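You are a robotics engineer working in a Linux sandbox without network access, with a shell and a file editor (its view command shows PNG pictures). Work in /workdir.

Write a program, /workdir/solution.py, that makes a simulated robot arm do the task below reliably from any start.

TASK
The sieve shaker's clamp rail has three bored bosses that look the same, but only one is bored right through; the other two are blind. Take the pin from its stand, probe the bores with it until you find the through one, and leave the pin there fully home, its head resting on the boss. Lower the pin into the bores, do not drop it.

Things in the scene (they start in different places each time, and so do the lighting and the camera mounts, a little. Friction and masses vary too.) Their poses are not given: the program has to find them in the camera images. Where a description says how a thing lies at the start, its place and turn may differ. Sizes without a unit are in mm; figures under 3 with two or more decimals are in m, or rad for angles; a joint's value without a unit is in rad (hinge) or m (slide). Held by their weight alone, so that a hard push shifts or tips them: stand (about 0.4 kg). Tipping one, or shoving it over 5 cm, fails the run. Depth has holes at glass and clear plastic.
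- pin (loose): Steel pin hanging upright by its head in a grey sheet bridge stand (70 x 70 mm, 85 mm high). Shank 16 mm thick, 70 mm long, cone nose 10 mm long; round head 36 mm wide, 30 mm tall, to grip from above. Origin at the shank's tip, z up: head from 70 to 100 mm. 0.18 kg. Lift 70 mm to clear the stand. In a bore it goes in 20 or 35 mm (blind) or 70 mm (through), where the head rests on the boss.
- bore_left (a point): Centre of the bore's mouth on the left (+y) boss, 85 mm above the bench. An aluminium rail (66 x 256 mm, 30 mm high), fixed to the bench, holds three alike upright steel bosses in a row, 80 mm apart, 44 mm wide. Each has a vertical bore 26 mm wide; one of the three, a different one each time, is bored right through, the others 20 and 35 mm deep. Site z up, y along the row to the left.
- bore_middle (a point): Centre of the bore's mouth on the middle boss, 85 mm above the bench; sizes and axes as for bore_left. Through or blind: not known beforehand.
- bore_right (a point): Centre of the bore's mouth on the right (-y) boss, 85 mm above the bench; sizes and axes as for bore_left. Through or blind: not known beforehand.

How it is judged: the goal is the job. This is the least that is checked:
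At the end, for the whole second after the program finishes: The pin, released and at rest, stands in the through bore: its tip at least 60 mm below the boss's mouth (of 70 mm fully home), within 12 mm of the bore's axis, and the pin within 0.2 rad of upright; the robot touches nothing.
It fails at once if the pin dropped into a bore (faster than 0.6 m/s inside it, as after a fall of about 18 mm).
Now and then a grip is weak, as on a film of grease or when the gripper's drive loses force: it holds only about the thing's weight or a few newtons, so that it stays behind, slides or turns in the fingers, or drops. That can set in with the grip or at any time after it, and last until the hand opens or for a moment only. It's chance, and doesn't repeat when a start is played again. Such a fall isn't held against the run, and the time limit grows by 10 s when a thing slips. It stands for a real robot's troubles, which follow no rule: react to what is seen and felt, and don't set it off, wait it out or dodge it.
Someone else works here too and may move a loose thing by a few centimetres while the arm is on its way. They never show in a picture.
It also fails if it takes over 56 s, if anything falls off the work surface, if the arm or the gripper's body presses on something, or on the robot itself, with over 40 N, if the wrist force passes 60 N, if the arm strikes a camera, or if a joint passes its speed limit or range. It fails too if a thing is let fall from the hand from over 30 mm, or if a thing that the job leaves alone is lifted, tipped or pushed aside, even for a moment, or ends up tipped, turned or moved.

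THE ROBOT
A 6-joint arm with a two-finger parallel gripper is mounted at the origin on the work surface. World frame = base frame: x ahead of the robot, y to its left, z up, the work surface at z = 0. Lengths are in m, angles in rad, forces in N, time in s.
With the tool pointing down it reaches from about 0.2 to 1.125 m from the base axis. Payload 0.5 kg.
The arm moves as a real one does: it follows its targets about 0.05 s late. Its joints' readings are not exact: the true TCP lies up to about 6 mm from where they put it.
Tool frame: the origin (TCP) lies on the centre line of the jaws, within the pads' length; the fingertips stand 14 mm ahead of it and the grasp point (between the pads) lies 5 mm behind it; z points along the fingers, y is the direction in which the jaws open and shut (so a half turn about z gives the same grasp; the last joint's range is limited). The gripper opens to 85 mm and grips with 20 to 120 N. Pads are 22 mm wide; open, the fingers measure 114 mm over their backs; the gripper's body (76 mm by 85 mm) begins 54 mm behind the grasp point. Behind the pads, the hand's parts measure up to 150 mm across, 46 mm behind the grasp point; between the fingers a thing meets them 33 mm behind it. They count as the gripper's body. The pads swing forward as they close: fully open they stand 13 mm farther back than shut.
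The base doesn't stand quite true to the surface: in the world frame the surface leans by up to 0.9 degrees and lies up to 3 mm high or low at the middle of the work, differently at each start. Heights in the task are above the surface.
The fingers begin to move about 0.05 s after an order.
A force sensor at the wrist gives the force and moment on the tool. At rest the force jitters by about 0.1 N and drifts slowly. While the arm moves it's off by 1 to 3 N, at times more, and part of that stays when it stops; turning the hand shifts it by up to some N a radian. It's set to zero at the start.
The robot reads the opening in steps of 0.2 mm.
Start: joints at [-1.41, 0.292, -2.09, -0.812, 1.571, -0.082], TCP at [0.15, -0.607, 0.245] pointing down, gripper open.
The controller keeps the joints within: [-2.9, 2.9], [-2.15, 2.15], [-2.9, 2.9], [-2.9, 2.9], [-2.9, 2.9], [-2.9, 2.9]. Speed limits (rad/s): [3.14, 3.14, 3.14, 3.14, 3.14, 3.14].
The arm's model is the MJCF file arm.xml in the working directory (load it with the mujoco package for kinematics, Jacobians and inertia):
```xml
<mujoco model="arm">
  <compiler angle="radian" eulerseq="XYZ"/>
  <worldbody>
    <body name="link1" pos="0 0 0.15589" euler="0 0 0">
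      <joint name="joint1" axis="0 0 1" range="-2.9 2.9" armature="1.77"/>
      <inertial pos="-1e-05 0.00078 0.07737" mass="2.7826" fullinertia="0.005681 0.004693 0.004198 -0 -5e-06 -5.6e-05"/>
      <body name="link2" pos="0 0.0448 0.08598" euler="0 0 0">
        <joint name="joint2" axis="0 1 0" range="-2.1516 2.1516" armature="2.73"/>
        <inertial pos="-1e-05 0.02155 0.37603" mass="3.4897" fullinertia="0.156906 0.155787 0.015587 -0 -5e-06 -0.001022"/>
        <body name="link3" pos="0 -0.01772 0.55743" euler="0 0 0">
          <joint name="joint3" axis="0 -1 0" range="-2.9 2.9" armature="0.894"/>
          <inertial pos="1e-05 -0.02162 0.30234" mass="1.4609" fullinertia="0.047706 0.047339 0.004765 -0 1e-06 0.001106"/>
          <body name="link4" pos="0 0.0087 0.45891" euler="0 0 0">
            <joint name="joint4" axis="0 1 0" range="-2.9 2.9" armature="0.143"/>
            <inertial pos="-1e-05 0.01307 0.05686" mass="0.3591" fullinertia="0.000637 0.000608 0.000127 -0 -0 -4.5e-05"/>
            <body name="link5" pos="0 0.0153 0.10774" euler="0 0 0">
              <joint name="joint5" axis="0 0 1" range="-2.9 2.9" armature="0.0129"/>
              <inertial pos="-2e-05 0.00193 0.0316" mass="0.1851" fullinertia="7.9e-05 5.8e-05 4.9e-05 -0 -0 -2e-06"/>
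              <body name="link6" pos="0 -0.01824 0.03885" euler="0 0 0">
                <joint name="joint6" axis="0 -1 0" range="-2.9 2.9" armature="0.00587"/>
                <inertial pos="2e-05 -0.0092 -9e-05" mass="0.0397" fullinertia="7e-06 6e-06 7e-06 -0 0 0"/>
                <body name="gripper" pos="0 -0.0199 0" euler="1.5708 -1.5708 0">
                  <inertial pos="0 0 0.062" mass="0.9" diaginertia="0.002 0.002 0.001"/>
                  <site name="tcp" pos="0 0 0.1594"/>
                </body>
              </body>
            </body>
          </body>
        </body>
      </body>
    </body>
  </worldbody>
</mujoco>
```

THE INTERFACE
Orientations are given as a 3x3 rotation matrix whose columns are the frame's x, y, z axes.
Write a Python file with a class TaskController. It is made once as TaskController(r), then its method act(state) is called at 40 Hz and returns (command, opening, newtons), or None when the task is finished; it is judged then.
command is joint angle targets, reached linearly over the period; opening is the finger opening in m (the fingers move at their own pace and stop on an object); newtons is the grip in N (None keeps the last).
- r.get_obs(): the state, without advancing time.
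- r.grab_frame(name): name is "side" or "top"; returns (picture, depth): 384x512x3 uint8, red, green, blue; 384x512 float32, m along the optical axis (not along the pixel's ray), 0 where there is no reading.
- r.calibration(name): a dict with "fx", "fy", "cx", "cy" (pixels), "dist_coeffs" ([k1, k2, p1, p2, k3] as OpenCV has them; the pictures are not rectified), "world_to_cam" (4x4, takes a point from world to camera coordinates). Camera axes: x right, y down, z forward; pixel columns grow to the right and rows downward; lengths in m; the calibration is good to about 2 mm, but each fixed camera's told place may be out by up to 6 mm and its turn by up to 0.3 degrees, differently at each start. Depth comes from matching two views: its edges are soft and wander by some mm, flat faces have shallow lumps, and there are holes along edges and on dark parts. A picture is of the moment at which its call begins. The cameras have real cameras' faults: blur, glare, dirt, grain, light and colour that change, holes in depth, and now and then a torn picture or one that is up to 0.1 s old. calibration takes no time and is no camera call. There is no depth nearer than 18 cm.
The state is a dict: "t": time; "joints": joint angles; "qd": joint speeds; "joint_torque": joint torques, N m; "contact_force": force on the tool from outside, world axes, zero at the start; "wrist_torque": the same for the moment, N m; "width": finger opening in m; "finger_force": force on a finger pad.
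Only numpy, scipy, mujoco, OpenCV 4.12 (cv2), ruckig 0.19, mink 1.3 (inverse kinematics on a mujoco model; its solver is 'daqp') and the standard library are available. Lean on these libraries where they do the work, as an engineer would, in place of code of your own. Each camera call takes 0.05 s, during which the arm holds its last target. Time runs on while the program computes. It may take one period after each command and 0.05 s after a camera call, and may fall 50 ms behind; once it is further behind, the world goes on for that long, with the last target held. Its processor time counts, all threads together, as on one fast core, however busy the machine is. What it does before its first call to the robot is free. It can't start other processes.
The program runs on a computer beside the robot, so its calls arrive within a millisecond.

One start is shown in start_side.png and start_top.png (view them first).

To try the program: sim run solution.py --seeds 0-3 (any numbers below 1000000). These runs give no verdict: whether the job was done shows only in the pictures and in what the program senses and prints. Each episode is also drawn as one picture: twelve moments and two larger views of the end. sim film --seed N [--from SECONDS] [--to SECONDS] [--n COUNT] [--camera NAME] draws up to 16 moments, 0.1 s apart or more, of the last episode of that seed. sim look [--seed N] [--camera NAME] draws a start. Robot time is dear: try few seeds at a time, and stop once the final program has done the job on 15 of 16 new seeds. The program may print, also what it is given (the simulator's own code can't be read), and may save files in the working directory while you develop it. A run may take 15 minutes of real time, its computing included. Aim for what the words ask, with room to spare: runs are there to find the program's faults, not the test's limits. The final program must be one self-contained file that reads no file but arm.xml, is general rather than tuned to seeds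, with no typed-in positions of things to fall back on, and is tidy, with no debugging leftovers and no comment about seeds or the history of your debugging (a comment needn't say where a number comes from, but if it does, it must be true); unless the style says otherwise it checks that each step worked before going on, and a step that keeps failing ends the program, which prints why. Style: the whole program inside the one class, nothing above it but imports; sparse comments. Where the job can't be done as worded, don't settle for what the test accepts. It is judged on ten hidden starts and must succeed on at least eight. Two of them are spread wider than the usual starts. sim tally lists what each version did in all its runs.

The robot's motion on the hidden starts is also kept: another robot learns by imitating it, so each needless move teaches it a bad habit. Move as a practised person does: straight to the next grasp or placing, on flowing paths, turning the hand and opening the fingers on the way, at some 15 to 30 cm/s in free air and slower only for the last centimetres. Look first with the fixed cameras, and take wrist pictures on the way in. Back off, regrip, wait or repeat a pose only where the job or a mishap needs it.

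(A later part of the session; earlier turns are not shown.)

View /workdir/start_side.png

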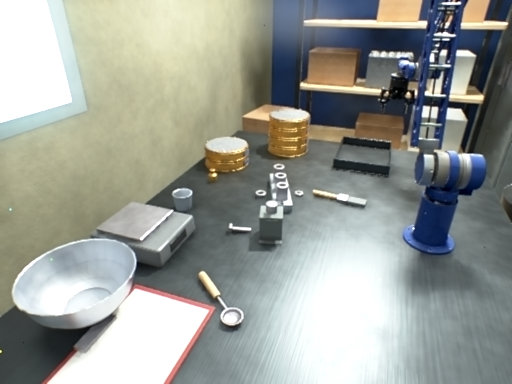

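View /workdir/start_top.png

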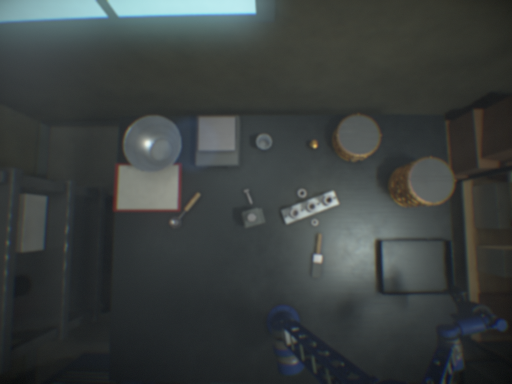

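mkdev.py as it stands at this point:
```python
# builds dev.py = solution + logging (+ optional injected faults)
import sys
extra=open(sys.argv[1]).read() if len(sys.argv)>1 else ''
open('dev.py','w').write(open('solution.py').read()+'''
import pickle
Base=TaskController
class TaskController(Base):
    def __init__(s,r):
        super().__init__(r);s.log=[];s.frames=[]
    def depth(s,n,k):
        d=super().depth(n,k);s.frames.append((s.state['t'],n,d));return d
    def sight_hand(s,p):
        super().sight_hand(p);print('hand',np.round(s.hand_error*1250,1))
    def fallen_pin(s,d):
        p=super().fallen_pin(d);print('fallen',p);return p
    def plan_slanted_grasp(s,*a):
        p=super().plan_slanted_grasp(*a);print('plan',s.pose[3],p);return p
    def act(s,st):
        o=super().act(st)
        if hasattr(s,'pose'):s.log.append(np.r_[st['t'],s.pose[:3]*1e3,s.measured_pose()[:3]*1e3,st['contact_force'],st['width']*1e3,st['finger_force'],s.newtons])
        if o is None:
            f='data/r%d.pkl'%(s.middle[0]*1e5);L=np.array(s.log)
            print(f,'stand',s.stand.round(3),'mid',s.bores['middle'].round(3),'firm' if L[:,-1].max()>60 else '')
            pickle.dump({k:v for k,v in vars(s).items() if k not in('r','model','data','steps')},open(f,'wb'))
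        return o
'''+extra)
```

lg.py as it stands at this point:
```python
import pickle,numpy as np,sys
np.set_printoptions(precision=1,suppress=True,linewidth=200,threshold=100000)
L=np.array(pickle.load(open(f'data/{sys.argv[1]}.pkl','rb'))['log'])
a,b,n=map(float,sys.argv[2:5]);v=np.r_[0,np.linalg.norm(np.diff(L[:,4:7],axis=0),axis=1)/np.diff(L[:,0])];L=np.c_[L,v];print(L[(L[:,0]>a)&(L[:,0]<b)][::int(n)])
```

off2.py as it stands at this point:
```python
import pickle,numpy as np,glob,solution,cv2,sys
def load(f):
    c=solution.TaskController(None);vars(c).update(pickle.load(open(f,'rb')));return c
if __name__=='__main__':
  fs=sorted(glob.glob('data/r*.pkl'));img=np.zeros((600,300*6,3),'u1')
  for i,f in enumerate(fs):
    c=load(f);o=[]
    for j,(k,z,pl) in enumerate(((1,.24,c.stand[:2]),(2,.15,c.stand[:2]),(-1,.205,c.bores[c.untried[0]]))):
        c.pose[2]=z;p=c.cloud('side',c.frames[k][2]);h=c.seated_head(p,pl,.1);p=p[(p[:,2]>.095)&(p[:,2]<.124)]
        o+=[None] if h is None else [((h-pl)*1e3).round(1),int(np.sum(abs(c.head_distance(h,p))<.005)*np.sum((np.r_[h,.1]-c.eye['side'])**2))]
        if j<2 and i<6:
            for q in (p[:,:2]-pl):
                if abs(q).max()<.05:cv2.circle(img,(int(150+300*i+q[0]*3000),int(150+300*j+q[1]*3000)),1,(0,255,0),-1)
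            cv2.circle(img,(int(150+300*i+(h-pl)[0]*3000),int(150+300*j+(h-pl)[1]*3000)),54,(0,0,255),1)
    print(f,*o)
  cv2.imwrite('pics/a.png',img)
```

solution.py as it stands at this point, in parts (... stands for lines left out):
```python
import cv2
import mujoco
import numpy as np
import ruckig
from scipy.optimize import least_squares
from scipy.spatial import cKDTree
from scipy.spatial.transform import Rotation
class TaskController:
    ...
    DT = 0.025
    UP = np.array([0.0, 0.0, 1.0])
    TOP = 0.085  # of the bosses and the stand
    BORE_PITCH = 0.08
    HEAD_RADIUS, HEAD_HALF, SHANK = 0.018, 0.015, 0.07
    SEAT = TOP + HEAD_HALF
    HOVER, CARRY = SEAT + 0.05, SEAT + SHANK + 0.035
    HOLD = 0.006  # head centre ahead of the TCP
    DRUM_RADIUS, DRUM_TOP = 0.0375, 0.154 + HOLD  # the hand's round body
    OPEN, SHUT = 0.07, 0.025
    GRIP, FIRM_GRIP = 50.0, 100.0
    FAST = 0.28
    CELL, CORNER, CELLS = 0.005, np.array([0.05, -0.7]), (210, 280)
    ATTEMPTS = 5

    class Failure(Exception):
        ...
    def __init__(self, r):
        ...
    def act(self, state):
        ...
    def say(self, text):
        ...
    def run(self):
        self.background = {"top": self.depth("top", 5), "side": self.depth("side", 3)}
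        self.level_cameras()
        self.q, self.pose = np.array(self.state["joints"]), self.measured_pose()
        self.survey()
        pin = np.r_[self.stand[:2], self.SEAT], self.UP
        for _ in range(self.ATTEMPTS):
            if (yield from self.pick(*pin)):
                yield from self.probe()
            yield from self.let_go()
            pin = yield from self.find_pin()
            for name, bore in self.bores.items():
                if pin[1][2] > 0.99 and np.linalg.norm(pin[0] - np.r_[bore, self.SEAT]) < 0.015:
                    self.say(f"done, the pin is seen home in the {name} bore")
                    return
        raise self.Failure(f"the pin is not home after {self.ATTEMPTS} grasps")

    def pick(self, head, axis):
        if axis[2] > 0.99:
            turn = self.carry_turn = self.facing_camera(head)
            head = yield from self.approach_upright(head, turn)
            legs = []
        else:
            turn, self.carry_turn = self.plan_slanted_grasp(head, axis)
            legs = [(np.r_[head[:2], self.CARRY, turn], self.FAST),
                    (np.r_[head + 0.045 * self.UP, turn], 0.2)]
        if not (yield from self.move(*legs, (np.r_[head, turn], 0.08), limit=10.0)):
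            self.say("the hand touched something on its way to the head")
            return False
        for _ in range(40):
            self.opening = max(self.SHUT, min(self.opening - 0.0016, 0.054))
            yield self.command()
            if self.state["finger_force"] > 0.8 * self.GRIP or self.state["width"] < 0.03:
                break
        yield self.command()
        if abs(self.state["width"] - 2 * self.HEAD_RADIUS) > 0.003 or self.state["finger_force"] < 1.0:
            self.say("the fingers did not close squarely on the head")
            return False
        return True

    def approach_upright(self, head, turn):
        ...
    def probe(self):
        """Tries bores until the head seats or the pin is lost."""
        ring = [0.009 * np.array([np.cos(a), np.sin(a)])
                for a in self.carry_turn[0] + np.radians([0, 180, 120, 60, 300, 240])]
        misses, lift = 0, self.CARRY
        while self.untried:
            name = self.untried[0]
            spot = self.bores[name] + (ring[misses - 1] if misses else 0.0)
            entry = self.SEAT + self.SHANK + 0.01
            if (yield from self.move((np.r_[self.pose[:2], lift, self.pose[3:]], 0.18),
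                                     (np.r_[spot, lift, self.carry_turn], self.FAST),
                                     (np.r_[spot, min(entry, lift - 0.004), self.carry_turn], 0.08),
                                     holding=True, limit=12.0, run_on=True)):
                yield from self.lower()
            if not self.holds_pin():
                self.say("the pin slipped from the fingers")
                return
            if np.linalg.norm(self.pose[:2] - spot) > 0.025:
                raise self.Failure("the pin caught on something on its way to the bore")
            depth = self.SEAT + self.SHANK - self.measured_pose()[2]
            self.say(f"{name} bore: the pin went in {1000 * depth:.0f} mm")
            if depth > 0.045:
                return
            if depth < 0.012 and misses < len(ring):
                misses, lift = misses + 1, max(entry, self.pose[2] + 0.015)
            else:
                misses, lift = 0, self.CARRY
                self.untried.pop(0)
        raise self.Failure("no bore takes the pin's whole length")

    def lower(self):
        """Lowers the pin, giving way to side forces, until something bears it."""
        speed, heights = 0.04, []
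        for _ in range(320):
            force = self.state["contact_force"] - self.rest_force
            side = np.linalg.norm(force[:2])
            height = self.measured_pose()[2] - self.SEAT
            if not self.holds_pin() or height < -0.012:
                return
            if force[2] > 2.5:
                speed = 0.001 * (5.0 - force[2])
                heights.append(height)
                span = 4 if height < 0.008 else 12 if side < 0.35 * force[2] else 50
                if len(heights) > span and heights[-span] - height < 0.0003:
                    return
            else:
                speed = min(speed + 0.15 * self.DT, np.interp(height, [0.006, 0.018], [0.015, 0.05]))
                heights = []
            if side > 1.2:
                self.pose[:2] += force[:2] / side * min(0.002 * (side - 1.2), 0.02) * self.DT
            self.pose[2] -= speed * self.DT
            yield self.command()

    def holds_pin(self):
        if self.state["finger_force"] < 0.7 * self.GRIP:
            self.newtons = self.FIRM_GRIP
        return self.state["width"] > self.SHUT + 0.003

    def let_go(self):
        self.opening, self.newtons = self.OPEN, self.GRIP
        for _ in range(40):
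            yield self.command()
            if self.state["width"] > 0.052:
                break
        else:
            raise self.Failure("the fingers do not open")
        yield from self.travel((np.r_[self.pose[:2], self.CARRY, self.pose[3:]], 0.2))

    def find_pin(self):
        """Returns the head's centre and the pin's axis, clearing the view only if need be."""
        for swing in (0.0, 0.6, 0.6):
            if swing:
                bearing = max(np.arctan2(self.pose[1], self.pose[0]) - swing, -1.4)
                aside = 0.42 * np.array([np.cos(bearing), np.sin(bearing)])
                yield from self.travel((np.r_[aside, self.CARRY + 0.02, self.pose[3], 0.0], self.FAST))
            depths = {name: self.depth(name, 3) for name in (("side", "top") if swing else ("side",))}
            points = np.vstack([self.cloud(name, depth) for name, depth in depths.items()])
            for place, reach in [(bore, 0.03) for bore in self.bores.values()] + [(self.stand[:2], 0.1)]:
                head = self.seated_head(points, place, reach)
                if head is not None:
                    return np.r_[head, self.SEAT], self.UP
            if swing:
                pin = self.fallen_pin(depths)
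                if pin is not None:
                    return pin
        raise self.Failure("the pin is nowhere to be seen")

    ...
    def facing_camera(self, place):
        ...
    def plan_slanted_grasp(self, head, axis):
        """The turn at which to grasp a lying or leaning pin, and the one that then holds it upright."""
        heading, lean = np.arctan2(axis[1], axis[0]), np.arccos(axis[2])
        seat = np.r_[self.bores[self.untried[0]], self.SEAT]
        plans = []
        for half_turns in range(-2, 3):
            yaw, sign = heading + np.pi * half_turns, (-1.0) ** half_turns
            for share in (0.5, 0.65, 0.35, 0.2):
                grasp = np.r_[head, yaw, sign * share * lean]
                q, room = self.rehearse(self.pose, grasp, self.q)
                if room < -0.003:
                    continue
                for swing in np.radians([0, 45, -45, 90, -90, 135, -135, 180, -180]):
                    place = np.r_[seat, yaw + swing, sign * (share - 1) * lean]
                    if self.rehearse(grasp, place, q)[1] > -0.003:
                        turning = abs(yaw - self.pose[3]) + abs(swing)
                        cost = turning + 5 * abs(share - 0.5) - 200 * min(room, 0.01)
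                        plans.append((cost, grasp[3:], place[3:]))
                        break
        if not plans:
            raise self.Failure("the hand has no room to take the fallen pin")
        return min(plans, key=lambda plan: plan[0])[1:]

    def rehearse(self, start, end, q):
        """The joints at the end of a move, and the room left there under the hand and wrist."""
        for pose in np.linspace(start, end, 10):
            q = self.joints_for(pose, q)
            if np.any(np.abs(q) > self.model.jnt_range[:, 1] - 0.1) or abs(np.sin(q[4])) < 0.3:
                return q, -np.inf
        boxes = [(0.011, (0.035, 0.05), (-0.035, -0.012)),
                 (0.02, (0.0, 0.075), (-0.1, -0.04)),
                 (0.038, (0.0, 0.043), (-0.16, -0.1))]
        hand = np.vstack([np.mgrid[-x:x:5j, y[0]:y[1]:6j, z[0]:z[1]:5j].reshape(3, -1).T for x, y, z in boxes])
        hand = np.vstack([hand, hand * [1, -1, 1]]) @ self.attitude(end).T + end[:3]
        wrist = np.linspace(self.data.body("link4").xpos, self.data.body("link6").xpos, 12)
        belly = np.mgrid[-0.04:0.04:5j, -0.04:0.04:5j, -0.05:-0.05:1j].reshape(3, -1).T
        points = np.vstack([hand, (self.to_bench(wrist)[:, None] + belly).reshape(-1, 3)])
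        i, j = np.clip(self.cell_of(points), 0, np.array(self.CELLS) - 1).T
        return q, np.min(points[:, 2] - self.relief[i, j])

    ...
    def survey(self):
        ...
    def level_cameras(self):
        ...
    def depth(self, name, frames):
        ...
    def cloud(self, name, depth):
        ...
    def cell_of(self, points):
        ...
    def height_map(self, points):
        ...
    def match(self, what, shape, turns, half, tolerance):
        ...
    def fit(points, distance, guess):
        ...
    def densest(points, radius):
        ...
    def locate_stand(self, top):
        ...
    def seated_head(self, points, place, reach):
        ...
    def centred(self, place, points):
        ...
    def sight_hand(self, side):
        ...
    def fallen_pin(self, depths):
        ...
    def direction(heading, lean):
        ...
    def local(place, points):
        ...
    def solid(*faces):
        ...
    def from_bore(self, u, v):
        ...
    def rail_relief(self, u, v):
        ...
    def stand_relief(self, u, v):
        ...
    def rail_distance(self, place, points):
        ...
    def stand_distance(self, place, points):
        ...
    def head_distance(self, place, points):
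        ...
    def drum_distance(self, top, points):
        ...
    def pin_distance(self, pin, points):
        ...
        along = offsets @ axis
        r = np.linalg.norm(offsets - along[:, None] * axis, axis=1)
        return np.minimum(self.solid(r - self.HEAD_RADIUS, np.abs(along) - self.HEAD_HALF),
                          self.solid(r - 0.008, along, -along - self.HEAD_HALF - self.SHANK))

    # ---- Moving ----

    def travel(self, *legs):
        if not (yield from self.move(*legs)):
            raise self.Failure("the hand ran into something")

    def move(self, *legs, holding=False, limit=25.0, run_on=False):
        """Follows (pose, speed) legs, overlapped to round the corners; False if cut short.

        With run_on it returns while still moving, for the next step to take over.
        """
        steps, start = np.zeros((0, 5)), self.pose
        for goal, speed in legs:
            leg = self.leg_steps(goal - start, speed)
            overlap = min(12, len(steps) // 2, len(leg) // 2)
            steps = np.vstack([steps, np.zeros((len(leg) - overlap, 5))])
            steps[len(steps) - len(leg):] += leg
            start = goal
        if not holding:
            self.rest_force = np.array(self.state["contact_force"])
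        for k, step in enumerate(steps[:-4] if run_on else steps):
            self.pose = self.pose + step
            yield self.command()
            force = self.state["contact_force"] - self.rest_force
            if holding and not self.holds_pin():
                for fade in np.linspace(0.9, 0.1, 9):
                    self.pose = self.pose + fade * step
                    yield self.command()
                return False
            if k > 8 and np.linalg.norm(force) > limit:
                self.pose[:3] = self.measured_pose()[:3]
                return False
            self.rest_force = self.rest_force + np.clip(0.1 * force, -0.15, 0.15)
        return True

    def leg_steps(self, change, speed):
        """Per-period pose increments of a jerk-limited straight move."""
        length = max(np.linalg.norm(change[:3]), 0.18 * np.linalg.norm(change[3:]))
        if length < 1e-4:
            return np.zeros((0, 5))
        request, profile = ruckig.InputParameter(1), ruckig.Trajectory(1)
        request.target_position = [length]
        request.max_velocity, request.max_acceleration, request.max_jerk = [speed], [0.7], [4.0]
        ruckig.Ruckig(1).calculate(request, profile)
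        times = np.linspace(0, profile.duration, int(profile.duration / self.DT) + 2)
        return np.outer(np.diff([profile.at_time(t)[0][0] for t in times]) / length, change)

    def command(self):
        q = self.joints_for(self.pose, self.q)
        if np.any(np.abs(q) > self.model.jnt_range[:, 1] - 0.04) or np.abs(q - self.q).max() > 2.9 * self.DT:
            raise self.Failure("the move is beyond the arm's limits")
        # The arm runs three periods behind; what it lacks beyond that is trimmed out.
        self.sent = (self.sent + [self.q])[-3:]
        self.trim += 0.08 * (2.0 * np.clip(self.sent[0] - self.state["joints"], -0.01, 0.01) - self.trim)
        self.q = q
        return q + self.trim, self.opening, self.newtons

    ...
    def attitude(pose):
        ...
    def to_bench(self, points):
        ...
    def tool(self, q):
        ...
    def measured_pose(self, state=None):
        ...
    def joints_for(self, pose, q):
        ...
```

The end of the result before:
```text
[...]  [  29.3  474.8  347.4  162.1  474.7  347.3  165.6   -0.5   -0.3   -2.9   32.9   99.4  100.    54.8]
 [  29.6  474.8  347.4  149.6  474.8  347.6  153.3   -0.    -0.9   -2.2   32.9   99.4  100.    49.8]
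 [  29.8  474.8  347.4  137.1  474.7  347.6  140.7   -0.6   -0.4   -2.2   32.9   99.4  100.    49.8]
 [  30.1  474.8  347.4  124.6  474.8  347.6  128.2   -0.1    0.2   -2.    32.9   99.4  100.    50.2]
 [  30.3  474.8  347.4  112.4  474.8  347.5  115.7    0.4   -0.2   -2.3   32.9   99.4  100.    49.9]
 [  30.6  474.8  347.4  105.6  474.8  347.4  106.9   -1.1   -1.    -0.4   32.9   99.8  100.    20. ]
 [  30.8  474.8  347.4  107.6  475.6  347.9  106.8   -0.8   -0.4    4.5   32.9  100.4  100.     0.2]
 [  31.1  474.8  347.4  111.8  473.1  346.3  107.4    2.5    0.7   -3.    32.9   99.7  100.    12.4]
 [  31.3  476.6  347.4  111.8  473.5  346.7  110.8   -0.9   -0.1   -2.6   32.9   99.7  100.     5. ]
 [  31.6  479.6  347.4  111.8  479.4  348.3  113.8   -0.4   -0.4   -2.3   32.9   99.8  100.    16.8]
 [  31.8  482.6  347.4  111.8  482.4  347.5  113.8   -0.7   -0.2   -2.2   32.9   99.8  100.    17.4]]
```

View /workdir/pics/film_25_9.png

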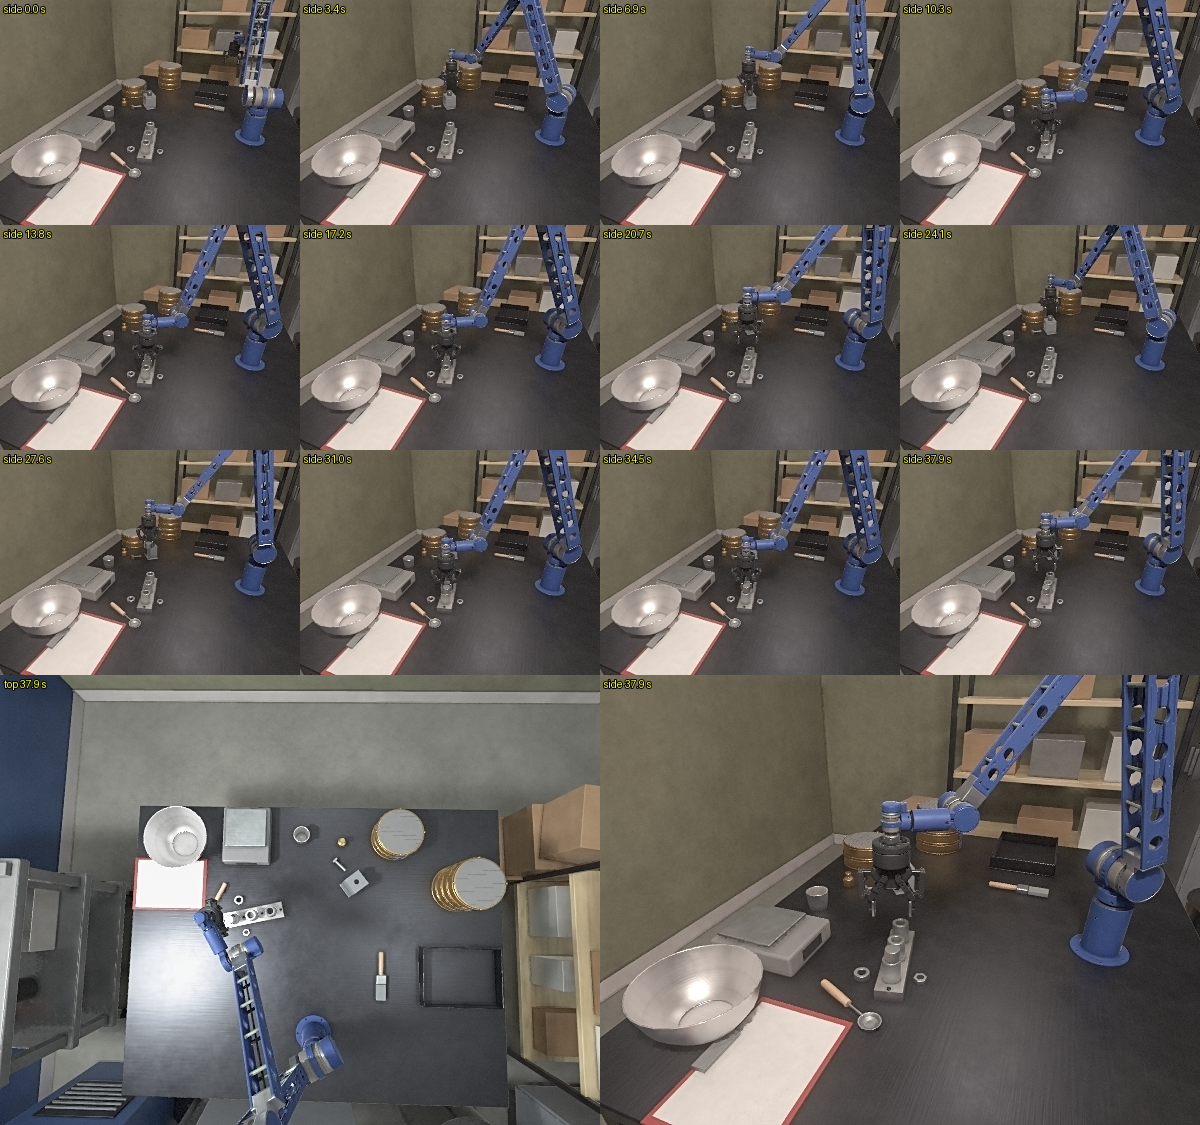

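```bash
cd /workdir; python3 - <<'E'
s=open('/workdir/solution.py').read()
def rep(a,b):
    global s
    assert s.count(a)==1,a
    s=s.replace(a,b)
rep('''                break
        yield self.command()
        if abs''','''                break
        self.opening = self.SHUT
        yield self.command()
        if abs''')
rep('''        return self.state["width"] > self.SHUT + 0.003
''','''        return self.state["width"] > (0.028 if self.state["finger_force"] > 1.0 else 0.033)
''')
rep("0.154 + HOLD","0.156 + HOLD")
rep("self.trim += 0.08 *","self.trim += 0.05 *")
rep('''        yield from self.travel((np.r_[self.pose[:2], self.CARRY, self.pose[3:]], 0.2))
''','''        if self.pose[2] < self.HOVER + 0.01:
            yield from self.travel(self.rise(self.CARRY))
''')
rep('''                yield from self.travel((np.r_[aside, self.CARRY + 0.02, self.pose[3], 0.0], self.FAST))
''','''                yield from self.travel(self.rise(self.CARRY),
                                       (np.r_[aside, self.CARRY + 0.02, self.pose[3], 0.0], self.FAST))
''')
rep("(np.r_[self.pose[:2], lift, self.pose[3:]], 0.18),","self.rise(lift),")
rep('''    def travel(self, *legs):''','''    def rise(self, height):
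        return np.r_[self.pose[:2], height, self.pose[3:]], 0.18

    def travel(self, *legs):''')
open('/workdir/solution.py','w').write(s)
E
cat > x_blind.py <<'E'
    def survey(s):
        super().survey();s.untried=s.untried[::-1]
        g=np.random.default_rng(int(s.middle[0]*1e5));a=g.uniform(0,6.28);m=[.008,.013][int(s.middle[0]*1e5)%2]
        print('aim off',m,round(a,2))
        for k in s.bores:s.bores[k]=s.bores[k]+m*np.array([np.cos(a),np.sin(a)])
E
python3 mkdev.py x_blind.py; sim run dev.py --seeds 3-6 | grep -v drawn
cat > x_drop.py <<'E'
    dropped=False
    def holds_pin(s):
        if not s.dropped and np.linalg.norm(s.pose[:2]-s.stand[:2])>.07:s.dropped=True;s.opening=.04;s.n=8
        if getattr(s,'n',0):
            s.n-=1
            if not s.n:s.opening=s.SHUT
        return super().holds_pin()
E
python3 mkdev.py x_drop.py; sim run dev.py --seeds 6-9
```

```text
seed 3: ran (17.69 s, 0.27 s of it while the program computed)
  peaks (forces smoothed over 0.04 s; joint_speed as a share of its limit): {'wrist_N': 14.79, 'joint_speed': 0.22}
  printed:
    aim off 0.008 6.09
    hand [0.7 2.5 4.2]
      8.0 s: right bore: the pin went in 21 mm
     10.9 s: middle bore: the pin went in 38 mm
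     15.0 s: left bore: the pin went in 72 mm
     16.2 s: done, the pin is seen home in the left bore
    data/r52470.pkl stand [ 0.432 -0.107 -0.332] mid [0.505 0.138] 
seed 4: ran (23.18 s, 0.26 s of it while the program computed)
  peaks (forces smoothed over 0.04 s; joint_speed as a share of its limit): {'wrist_N': 22.26, 'joint_speed': 0.21}
  printed:
    aim off 0.013 1.22
    hand [-1.5  0.9 -3.6]
      8.8 s: right bore: the pin went in -1 mm
     10.8 s: right bore: the pin went in 19 mm
     13.2 s: left bore: the pin went in -1 mm
     15.3 s: left bore: the pin went in 34 mm
     17.4 s: middle bore: the pin went in -1 mm
     20.5 s: middle bore: the pin went in 69 mm
     21.7 s: done, the pin is seen home in the middle bore
    data/r56321.pkl stand [0.516 0.106 0.023] mid [ 0.569 -0.157] 
seed 5: stopped at 56.00 s: out of time (56.0 s, 0.49 s of it while the program computed)
  peaks (forces smoothed over 0.04 s; joint_speed as a share of its limit): {'wrist_N': 20.43, 'joint_speed': 0.86}
  printed:
    aim off 0.013 1.1
    hand [ 1.4 -1.9 -2.8]
      8.7 s: left bore: the pin went in 2 mm
     10.1 s: left bore: the pin went in 2 mm
     11.5 s: left bore: the pin went in 3 mm
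     14.9 s: left bore: the pin went in 57 mm
    fallen (array([0.37293388, 0.26479347, 0.01857179]), array([0.94492852, 0.27152883, 0.18270791]))
    plan -1.1958972266015169 (array([0.2798148 , 0.69352815]), array([ 0.2798148 , -0.69352815]))
     25.7 s: left bore: the pin went in 4 mm
     27.1 s: left bore: the pin went in 4 mm
     28.6 s: left bore: the pin went in 5 mm
     30.0 s: left bore: the pin went in 4 mm
     31.4 s: left bore: the pin went in 5 mm
     32.8 s: left bore: the pin went in 5 mm
     34.8 s: left bore: the pin went in 24 mm
     37.0 s: middle bore: the pin went in 5 mm
     38.4 s: middle bore: the pin went in 4 mm
     39.8 s: middle bore: the pin went in 5 mm
     41.2 s: middle bore: the pin went in 5 mm
     42.6 s: middle bore: the pin went in 5 mm
     44.1 s: middle bore: the pin went in 4 mm
     46.2 s: middle bore: the pin went in 40 mm
     48.4 s: right bore: the pin went in 5 mm
     49.8 s: right bore: the pin went in 4 mm
     51.3 s: right bore: the pin went in 5 mm
     52.7 s: right bore: the pin went in 5 mm
     54.1 s: right bore: the pin went in 5 mm
     55.6 s: right bore: the pin went in 5 mm
seed 6: ran (23.16 s, 0.26 s of it while the program computed)
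  peaks (forces smoothed over 0.04 s; joint_speed as a share of its limit): {'wrist_N': 20.86, 'joint_speed': 0.23}
  printed:
    aim off 0.013 3.85
    hand [-2.1  1.9 -4.3]
      9.7 s: left bore: the pin went in 2 mm
     11.0 s: left bore: the pin went in 1 mm
     12.5 s: left bore: the pin went in 1 mm
     14.3 s: left bore: the pin went in 21 mm
     16.7 s: right bore: the pin went in 1 mm
     18.1 s: right bore: the pin went in 1 mm
     19.5 s: right bore: the pin went in 1 mm
     21.6 s: right bore: the pin went in 36 mm
    Giving up: the pin caught on something on its way to the bore.
    data/r56339.pkl stand [ 0.529  0.276 -0.214] mid [ 0.47  -0.203] 
4 run
seed 6: ran (21.67 s, 0.45 s of it while the program computed)
  peaks (forces smoothed over 0.04 s; joint_speed as a share of its limit): {'wrist_N': 5.02, 'joint_speed': 0.47}
  printed:
    hand [-2.1  1.9 -4.3]
      7.9 s: the pin slipped from the fingers
    fallen (array([0.50900914, 0.06294031, 0.01708323]), array([-0.07152016, -0.98180491,  0.17590902]))
    plan -1.1710291094155494 (array([-1.64351347,  0.69698361]), array([-1.64351347, -0.69698361]))
     19.0 s: middle bore: the pin went in 71 mm
     20.2 s: done, the pin is seen home in the middle bore
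    data/r56339.pkl stand [ 0.528  0.275 -0.248] mid [ 0.48  -0.195] firm
seed 7: ran (13.8 s, 0.5 s of it while the program computed)
  peaks (forces smoothed over 0.04 s; joint_speed as a share of its limit): {'wrist_N': 16.96, 'joint_speed': 0.38}
  printed:
    hand [-0.4  4.1 -4.5]
      6.6 s: the pin slipped from the fingers
    fallen (array([0.55841662, 0.03741619, 0.02047541]), array([0.17327233, 0.96354721, 0.20384668]))
    plan -1.2948189362413238 (array([-1.74872222, -0.47792879]), array([-1.74872222,  0.88758203]))
     12.2 s: the hand touched something on its way to the head
    Giving up: the hand ran into something.
    data/r55123.pkl stand [ 0.521 -0.157 -0.186] mid [0.583 0.181] firm
seed 8: ran (11.44 s, 0.47 s of it while the program computed)
  peaks (forces smoothed over 0.04 s; joint_speed as a share of its limit): {'wrist_N': 4.7, 'joint_speed': 0.2}
  printed:
    hand [-1.8 -4.8 -1.4]
      7.5 s: the pin slipped from the fingers
    fallen (array([ 0.51102135, -0.02943651,  0.01748842]), array([-0.96533742,  0.19038639,  0.17854043]))
    Giving up: the hand has no room to take the fallen pin.
    data/r54682.pkl stand [ 0.623  0.093 -0.193] mid [ 0.475 -0.15 ] firm
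seed 9: ran (21.21 s, 0.48 s of it while the program computed)
  peaks (forces smoothed over 0.04 s; joint_speed as a share of its limit): {'wrist_N': 7.63, 'joint_speed': 0.39}
  printed:
    hand [8.4 4.7 0.8]
      6.9 s: the pin slipped from the fingers
    fallen (array([0.58090604, 0.03795667, 0.0151376 ]), array([-0.26002355,  0.95308103,  0.15499774]))
    plan -1.2121926146012314 (array([-1.30445408, -0.70758558]), array([-1.30445408,  0.70758558]))
     18.5 s: left bore: the pin went in 68 mm
     19.8 s: done, the pin is seen home in the left bore
    data/r56421.pkl stand [ 0.638 -0.161  0.662] mid [0.492 0.269] firm
seed 6 drawn, picture: /workdir/pics/film_33_6.png
seed 7 drawn, picture: /workdir/pics/film_33_7.png
seed 8 drawn, picture: /workdir/pics/film_33_8.png
seed 9 drawn, picture: /workdir/pics/film_33_9.png
4 run
```

```bash
cd /workdir; python3 lg.py r55123 11.6 14 1; cat > off3.py <<'E'
from off2 import *
np.set_printoptions(precision=3,suppress=True)
ims=[]
for f in sys.argv[1:]:
    c=load(f'data/{f}.pkl');k=max(i for i,x in enumerate(c.frames) if x[1]=='top')
    head,axis=c.fallen_pin({'side':c.frames[k-1][2],'top':c.frames[k][2]});print(f,head,axis,c.bores)
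    heading, lean = np.arctan2(axis[1], axis[0]), np.arccos(axis[2]);seat=np.r_[c.bores[c.untried[0]],.1]
    for h in range(-2,3):
      for sh in(.65,.5,.35,.2):
        g=np.r_[head,heading+np.pi*h,(-1.)**h*sh*lean];q,room=c.rehearse(c.pose,g,c.q)
        if room>-1:print(h,sh,q,round(room,3),np.array([c.rehearse(g,np.r_[seat,g[3]+w,(-1.)**h*(sh-1)*lean],q)[1] for w in np.radians([0,45,-45,90,-90,135,-135,180,-180])]))
    im=cv2.resize(cv2.applyColorMap(np.clip(c.relief/.1*255,0,255).astype('u1'),cv2.COLORMAP_TURBO),None,fx=6,fy=6,interpolation=0)
    px=lambda p:tuple(int(v) for v in (((p[:2]-c.CORNER)/c.CELL+.5)*6)[::-1])
    cv2.line(im,px(head),px(head-.085*axis),(255,255,255),2);cv2.circle(im,px(head),20,(255,255,255));ims.append(im[150:850,500:1200])
cv2.imwrite('pics/a.png',np.hstack(ims))
E
python3 off3.py r55123 r54682
```

View /workdir/pics/a.png

View /workdir/pics/film_33_7.png

```text
[[ 11.6 558.4  37.4  69.9 558.8  37.   78.4  -0.    0.1   0.   70.1   0.   50.  140.3]
 [ 11.7 558.4  37.4  67.6 558.7  36.9  75.3   0.2   0.4  -0.5  70.1   0.   50.  125.4]
 [ 11.7 558.4  37.4  65.4 558.7  36.9  72.5   0.1  -0.3  -0.5  70.1   0.   50.  111.5]
 [ 11.7 558.4  37.4  63.3 558.8  37.   70.   -0.1   0.   -0.1  70.1   0.   50.  100.6]
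 [ 11.7 558.4  37.4  61.1 558.8  37.   67.7  -0.2  -0.4  -0.4  70.1   0.   50.   92.8]
 [ 11.8 558.4  37.4  59.  558.8  37.1  65.5  -0.1  -0.5   0.1  70.1   0.   50.   87.9]
 [ 11.8 558.4  37.4  57.  558.7  37.2  63.3  -0.   -0.1  -0.6  70.1   0.   50.   85.6]
 [ 11.8 558.4  37.4  54.9 558.7  37.2  61.2  -0.3  -0.4  -0.4  70.1   0.   50.   84.6]
 [ 11.8 558.4  37.4  52.9 558.6  37.3  59.1  -0.1  -0.2  -0.8  70.1   0.   50.   83.8]
 [ 11.8 558.4  37.4  50.9 558.5  37.4  57.    0.1   0.2  -0.5  70.1   0.   50.   85. ]
 [ 11.9 558.4  37.4  48.9 558.4  37.5  54.9  -0.5   0.3  -0.5  70.1   0.   50.   84.6]
 [ 11.9 558.4  37.4  47.  558.3  37.6  52.8  -0.3   0.7  -0.   70.1   0.   50.   83.3]
 [ 11.9 558.4  37.4  45.  558.3  37.6  50.7   0.3  -0.3  -0.1  70.1   0.   50.   82.8]
 [ 11.9 558.4  37.4  43.  558.2  37.6  48.7   0.2  -0.   -0.3  70.1   0.   50.   82.4]
 [ 12.  558.4  37.4  41.  558.2  37.6  46.6   0.5   0.4  -0.2  70.1   0.   50.   82.2]
 [ 12.  558.4  37.4  39.  558.1  37.7  44.6   0.    0.   -0.3  70.1   0.   50.   81.7]
 [ 12.  558.4  37.4  37.  558.1  37.7  42.5   0.1   0.   -0.   70.1   0.   50.   81.5]
 [ 12.1 558.4  37.4  35.  558.1  37.7  40.5  -0.3   0.3  -0.1  70.1   0.   50.   81. ]
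 [ 12.1 558.4  37.4  33.  558.1  37.6  38.5   0.   -0.1  -0.2  70.1   0.   50.   81. ]
 [ 12.1 558.4  37.4  31.  558.1  37.6  36.5   0.2  -0.1  -0.2  70.1   0.   50.   80.6]
 [ 12.1 558.4  37.4  29.1 558.   37.6  34.5   0.4   0.1   0.2  70.1   0.   50.   80.4]
 [ 12.2 558.4  37.4  27.2 558.   37.6  32.4  -0.   -0.1  -0.1  70.1   0.   50.   81.1]
 [ 12.2 558.4  37.4  25.5 557.9  37.6  30.4  -0.2  -0.1  -0.2  70.1   0.   50.   80.1]
 [ 12.2 558.4  37.4  23.9 557.8  37.5  28.5   0.4  -0.1  -0.2  70.1   0.   50.   79.2]
 [ 12.2 557.7  37.4  26.7 557.7  37.4  26.7  -8.1  -2.1  15.5  70.1   0.   50.   72. ]
 [ 12.2 557.7  37.4  26.7 557.2  37.   25.6 -15.3  -5.2  23.8  70.1   0.   50.   50.9]
 [ 12.3 557.7  37.4  26.8 556.5  36.7  25.1  -2.6  -6.7   1.8  70.1   0.   50.   34.3]
 [ 12.3 557.7  37.4  27.  556.2  36.7  25.1  -2.6  -7.4   3.3  70.1   0.   50.   10.4]
 [ 12.3 557.7  37.4  27.3 556.2  36.7  25.1  -3.8  -6.6   4.7  70.1   0.   50.    2.1]
 [ 12.3 557.7  37.4  28.  556.2  36.7  25.1  -3.8  -6.6   4.5  70.1   0.   50.    0.2]
 [ 12.4 557.7  37.4  28.9 556.2  36.8  25.1  -3.9  -6.4   4.5  70.1   0.   50.    0.4]
 [ 12.4 557.7  37.4  30.2 556.2  36.7  25.1  -3.6  -6.3   5.4  70.1   0.   50.    1. ]
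 [ 12.4 557.7  37.4  32.  556.1  36.7  25.1  -0.9  -6.1   3.6  70.1   0.   50.    3.7]
 [ 12.4 557.7  37.4  34.2 555.7  37.1  25.1  -0.3  -0.9   0.2  70.1   0.   50.   22.5]
 [ 12.5 557.7  37.4  36.8 555.2  37.5  25.5  -0.4   0.2  -1.2  70.1   0.   50.   30.4]
 [ 12.5 554.9  37.4  26.8 554.9  37.4  26.8  -0.5  -0.4  -1.2  70.1   0.   50.   52.5]]
r55123 [0.558 0.037 0.02 ] [0.173 0.964 0.204] {'left': array([0.6  , 0.259]), 'middle': array([0.583, 0.181]), 'right': array([0.566, 0.102])}
-1 0.65 [ 0.227  0.72  -2.175 -0.889  0.786  2.161] -0.037 [0.07  0.056  -inf 0.06   -inf 0.064  -inf 0.066  -inf]
-1 0.5 [ 0.181  0.696 -2.226 -1.085  0.949  2.018] -0.022 [0.072 0.05   -inf 0.063  -inf 0.068  -inf 0.068  -inf]
-1 0.35 [ 0.125  0.677 -2.267 -1.231  1.127  1.908] 0.01 [0.054 0.04   -inf 0.062  -inf 0.069  -inf 0.072  -inf]
-1 0.2 [ 0.06   0.665 -2.301 -1.339  1.317  1.817] 0.019 [0.035 0.031  -inf 0.059  -inf 0.06   -inf 0.077  -inf]
0 0.65 [ 0.227  0.72  -2.175 -0.889  0.786 -0.98 ] -0.037 [0.07  0.056 0.058 0.06  0.062  -inf 0.069  -inf 0.066]
0 0.5 [ 0.181  0.696 -2.226 -1.085  0.949 -1.123] -0.022 [0.072 0.05  0.049  -inf 0.058  -inf 0.068  -inf 0.068]
0 0.35 [ 0.125  0.677 -2.267 -1.231  1.127 -1.234] 0.01 [0.054 0.04  0.04   -inf 0.055  -inf 0.065  -inf 0.072]
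0 0.2 [ 0.06   0.665 -2.301 -1.339  1.317 -1.324] 0.019 [0.035 0.031  -inf  -inf 0.019  -inf 0.062  -inf 0.077]
r54682 [ 0.511 -0.029  0.017] [-0.965  0.19   0.179] {'left': array([ 0.458, -0.072]), 'middle': array([ 0.475, -0.15 ]), 'right': array([ 0.493, -0.228])}
-1 0.35 [-0.138  0.971 -2.557 -2.438  1.541  0.049] -0.03 [0.063 0.034 0.068 0.047 0.066 0.053 0.063  -inf  -inf]
-1 0.2 [-0.142  0.811 -2.526 -2.039  1.553  0.049] -0.023 [0.06  0.028 0.067 0.035 0.063  -inf 0.06   -inf  -inf]
```

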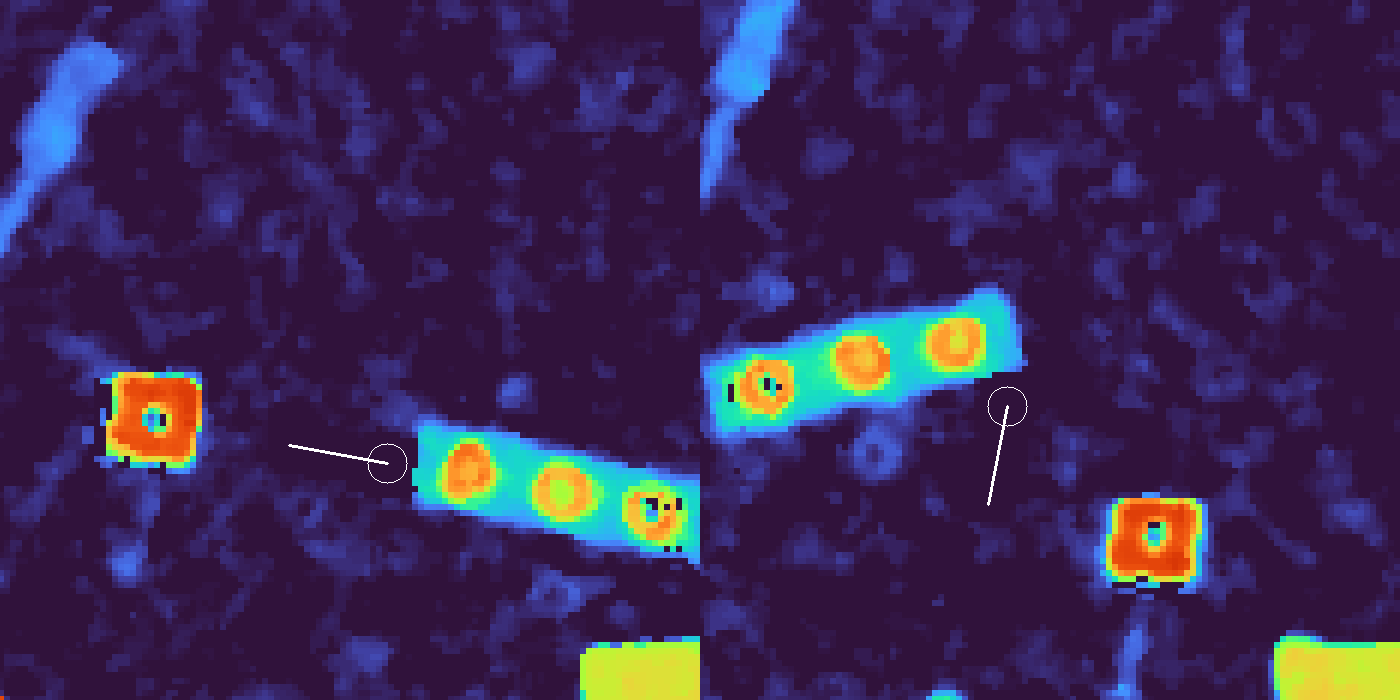

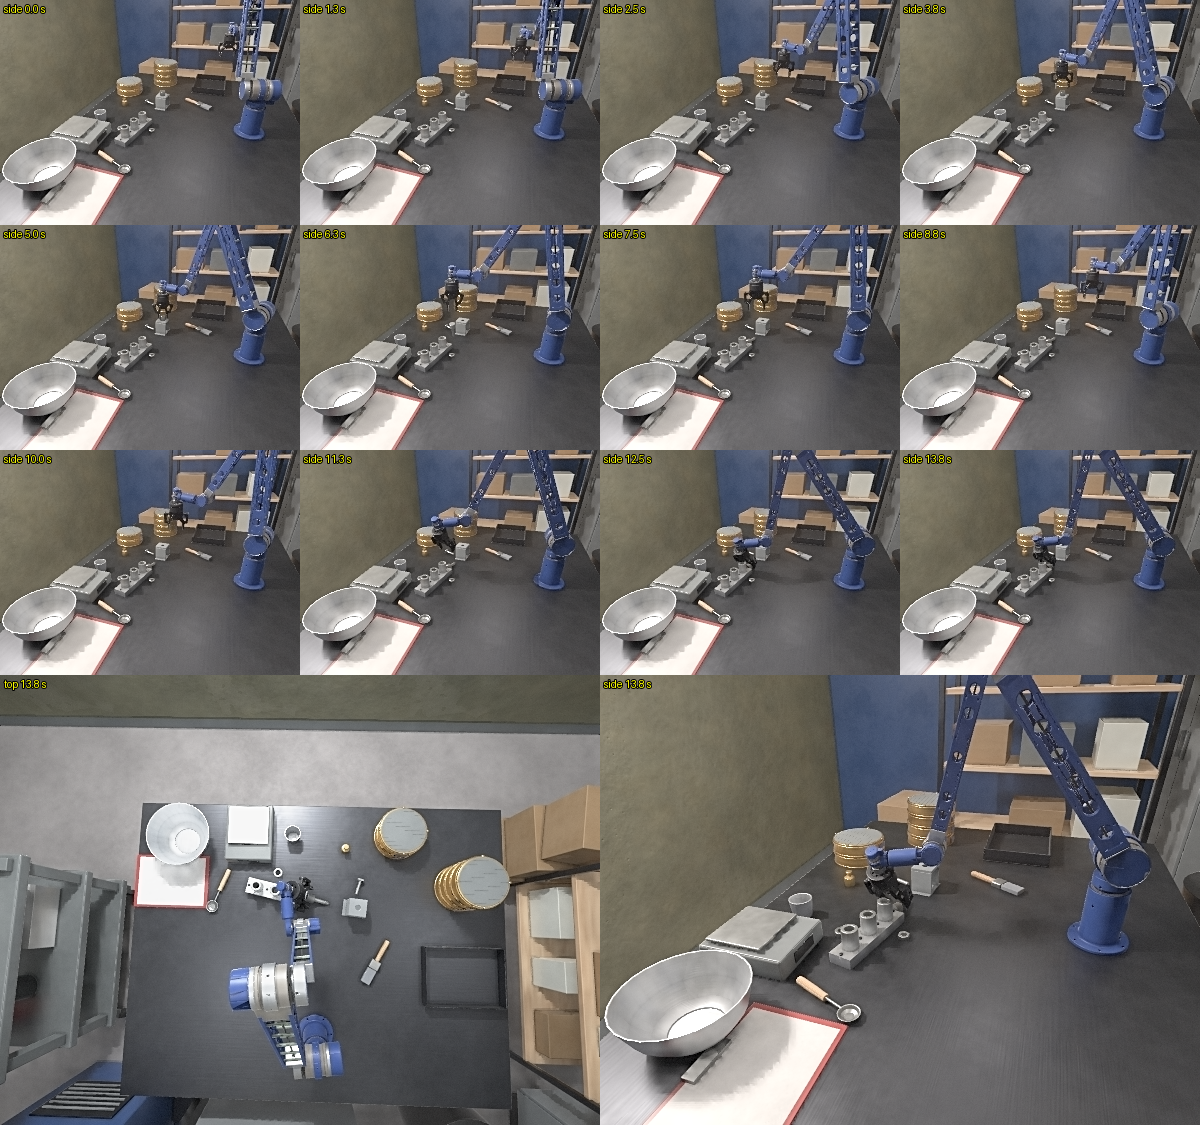

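```bash
cd /workdir; python3 - <<'E'
s=open('/workdir/solution.py').read()
def rep(a,b):
    global s
    assert s.count(a)==1,a
    s=s.replace(a,b)
rep("OPEN, SHUT = 0.07, 0.025","OPEN, AJAR, SHUT = 0.07, 0.056, 0.025")
rep('''        self.q, self.pose = np.array(self.state["joints"]), self.measured_pose()
''','''        self.q, self.pose = np.array(self.state["joints"]), self.measured_pose()
        self.rest_force = np.array(self.state["contact_force"])
''')
rep('''            legs = []
''','''            legs = [(np.r_[head, turn], 0.08)]
''')
rep('''            legs = [(np.r_[head[:2], self.CARRY, turn], self.FAST),
                    (np.r_[head + 0.045 * self.UP, turn], 0.2)]
        if not (yield from self.move(*legs, (np.r_[head, turn], 0.08), limit=10.0)):''','''            self.opening = self.AJAR
            legs = [(np.r_[head[:2], self.CARRY, turn], self.FAST),
                    (np.r_[head + 0.04 * self.UP, turn], 0.2),
                    (np.r_[head, turn], 0.05)]
        if not (yield from self.move(*legs, limit=10.0)):''')
rep("self.opening - 0.0016, 0.054)","self.opening - 0.0016, self.AJAR)")
rep("misses, lift = 0, self.CARRY\n        while","misses, lift, aim = 0, self.CARRY, np.zeros(2)\n        entry = self.SEAT + self.SHANK + 0.01\n        while")
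rep('''            spot = self.bores[name] + (ring[misses - 1] if misses else 0.0)
            entry = self.SEAT + self.SHANK + 0.01
''','''            spot = self.bores[name] + aim + (ring[misses - 1] if misses else 0.0)
''')
rep("holding=True, limit=12.0,","holding=True, limit=18.0,")
rep('''            else:
                misses, lift = 0, self.CARRY
                self.untried.pop(0)
''','''                continue
            if depth >= 0.012:
                guided = self.pose[:2] - spot
                aim = self.pose[:2] + np.clip(guided, -0.003, 0.003) - self.bores[name]
            misses, lift = 0, self.CARRY
            self.untried.pop(0)
''')
rep('''            if side > 1.2:
                self.pose[:2] += force[:2] / side * min(0.002 * (side - 1.2), 0.02) * self.DT
            self.pose[2] -= speed * self.DT
            yield self.command()
''','''            self.give_way(force, 1.2)
            self.pose[2] -= speed * self.DT
            yield self.command()

    def give_way(self, force, slack):
        side = np.linalg.norm(force[:2])
        if side > slack:
            self.pose[:2] += force[:2] / side * min(0.002 * (side - slack), 0.02) * self.DT
''')
rep('''        if not holding:
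            self.rest_force = np.array(self.state["contact_force"])
''','')
rep('''            self.rest_force = self.rest_force + np.clip(0.1 * force, -0.15, 0.15)
''','''            if holding:
                self.give_way(force, 4.0)
            self.rest_force += np.clip(0.1 * force, -0.15, 0.15)
''')
rep("0.18 * np.linalg.norm(change[3:])","0.28 * np.linalg.norm(change[3:])")
rep("(0.5, 0.65, 0.35, 0.2)","(0.65, 0.5, 0.35, 0.2, 0.1, 0.0)")
rep('''        boxes = [(0.011, (0.035, 0.05), (-0.035, -0.012)),
                 (0.02, (0.0, 0.075), (-0.1, -0.04)),
                 (0.038, (0.0, 0.043), (-0.16, -0.1))]''','''        boxes = [(0.011, (self.AJAR / 2, self.AJAR / 2 + 0.015), (-0.035, -0.012)),
                 (0.02, (0.0, 0.075), (-0.1, -0.04)),
                 (0.038, (0.0, 0.043), (-0.16, -0.065))]''')
rep("z[0]:z[1]:5j","z[0]:z[1]:9j")
open('/workdir/solution.py','w').write(s)
E
python3 off3.py r55123 r54682 >/dev/null; rm data/r*.pkl
python3 mkdev.py x_drop.py; sim run dev.py --seeds 7-8 | grep -v drawn
python3 mkdev.py x_blind.py; sim run dev.py --seeds 5-6 | grep -v drawn
```

```text
seed 7: ran (21.3 s, 0.45 s of it while the program computed)
  peaks (forces smoothed over 0.04 s; joint_speed as a share of its limit): {'wrist_N': 5.0, 'joint_speed': 0.5}
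  printed:
    hand [-1.8  3.2 -3.6]
      6.6 s: the pin slipped from the fingers
    fallen (array([0.56480008, 0.0315168 , 0.01874261]), array([0.28062486, 0.93335588, 0.22382246]))
    plan -1.2948189362413238 (array([-1.86286056, -0.13450617]), array([-1.86286056,  1.21055549]))
     18.6 s: left bore: the pin went in 70 mm
     19.9 s: done, the pin is seen home in the left bore
    data/r55123.pkl stand [ 0.521 -0.157 -0.241] mid [0.583 0.181] firm
seed 8: ran (15.55 s, 0.45 s of it while the program computed)
  peaks (forces smoothed over 0.04 s; joint_speed as a share of its limit): {'wrist_N': 20.76, 'joint_speed': 0.2}
  printed:
    hand [-1.8 -4.8 -1.4]
      7.5 s: the pin slipped from the fingers
    fallen (array([ 0.50440793, -0.04337526,  0.01733227]), array([-0.99108199, -0.04512449,  0.12538053]))
    plan -1.172393952852451 (array([ 0.04549911, -0.        ]), array([0.04549911, 1.44508495]))
    Giving up: the pin caught on something on its way to the bore.
    data/r54682.pkl stand [ 0.623  0.094 -0.15 ] mid [ 0.475 -0.15 ] firm
2 run
seed 5: ran (55.23 s, 0.53 s of it while the program computed)
  peaks (forces smoothed over 0.04 s; joint_speed as a share of its limit): {'wrist_N': 19.77, 'joint_speed': 0.58}
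  printed:
    aim off 0.013 1.1
    hand [ 0.6  0.9 -2.4]
      8.7 s: left bore: the pin went in 2 mm
     10.1 s: left bore: the pin went in 2 mm
     11.5 s: left bore: the pin went in 3 mm
     14.9 s: left bore: the pin went in 57 mm
    fallen (array([0.37474335, 0.26696738, 0.0184871 ]), array([0.96535018, 0.1795608 , 0.18935934]))
    plan -1.1958972266015169 (array([0.18390417, 0.69014335]), array([ 0.18390417, -0.69014335]))
     26.7 s: left bore: the pin went in 4 mm
     28.1 s: left bore: the pin went in 3 mm
     29.5 s: left bore: the pin went in 4 mm
     30.9 s: left bore: the pin went in 3 mm
     32.3 s: left bore: the pin went in 4 mm
     35.2 s: left bore: the pin went in 24 mm
     38.1 s: middle bore: the pin went in 39 mm
     42.1 s: right bore: the pin went in 73 mm
     49.3 s: right bore: the pin went in -0 mm
     52.5 s: right bore: the pin went in 70 mm
     53.8 s: done, the pin is seen home in the right bore
    data/r53991.pkl stand [ 0.678 -0.178 -0.063] mid [0.498 0.11 ] 
seed 6: ran (23.97 s, 0.25 s of it while the program computed)
  peaks (forces smoothed over 0.04 s; joint_speed as a share of its limit): {'wrist_N': 20.39, 'joint_speed': 0.23}
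  printed:
    aim off 0.013 3.85
    hand [-2.6  1.9 -4.3]
      9.7 s: left bore: the pin went in 2 mm
     11.1 s: left bore: the pin went in 1 mm
     12.5 s: left bore: the pin went in 1 mm
     14.3 s: left bore: the pin went in 21 mm
     17.4 s: right bore: the pin went in 36 mm
     21.3 s: middle bore: the pin went in 71 mm
     22.5 s: done, the pin is seen home in the middle bore
    data/r56339.pkl stand [ 0.529  0.276 -0.214] mid [ 0.47  -0.203] 
2 run
```

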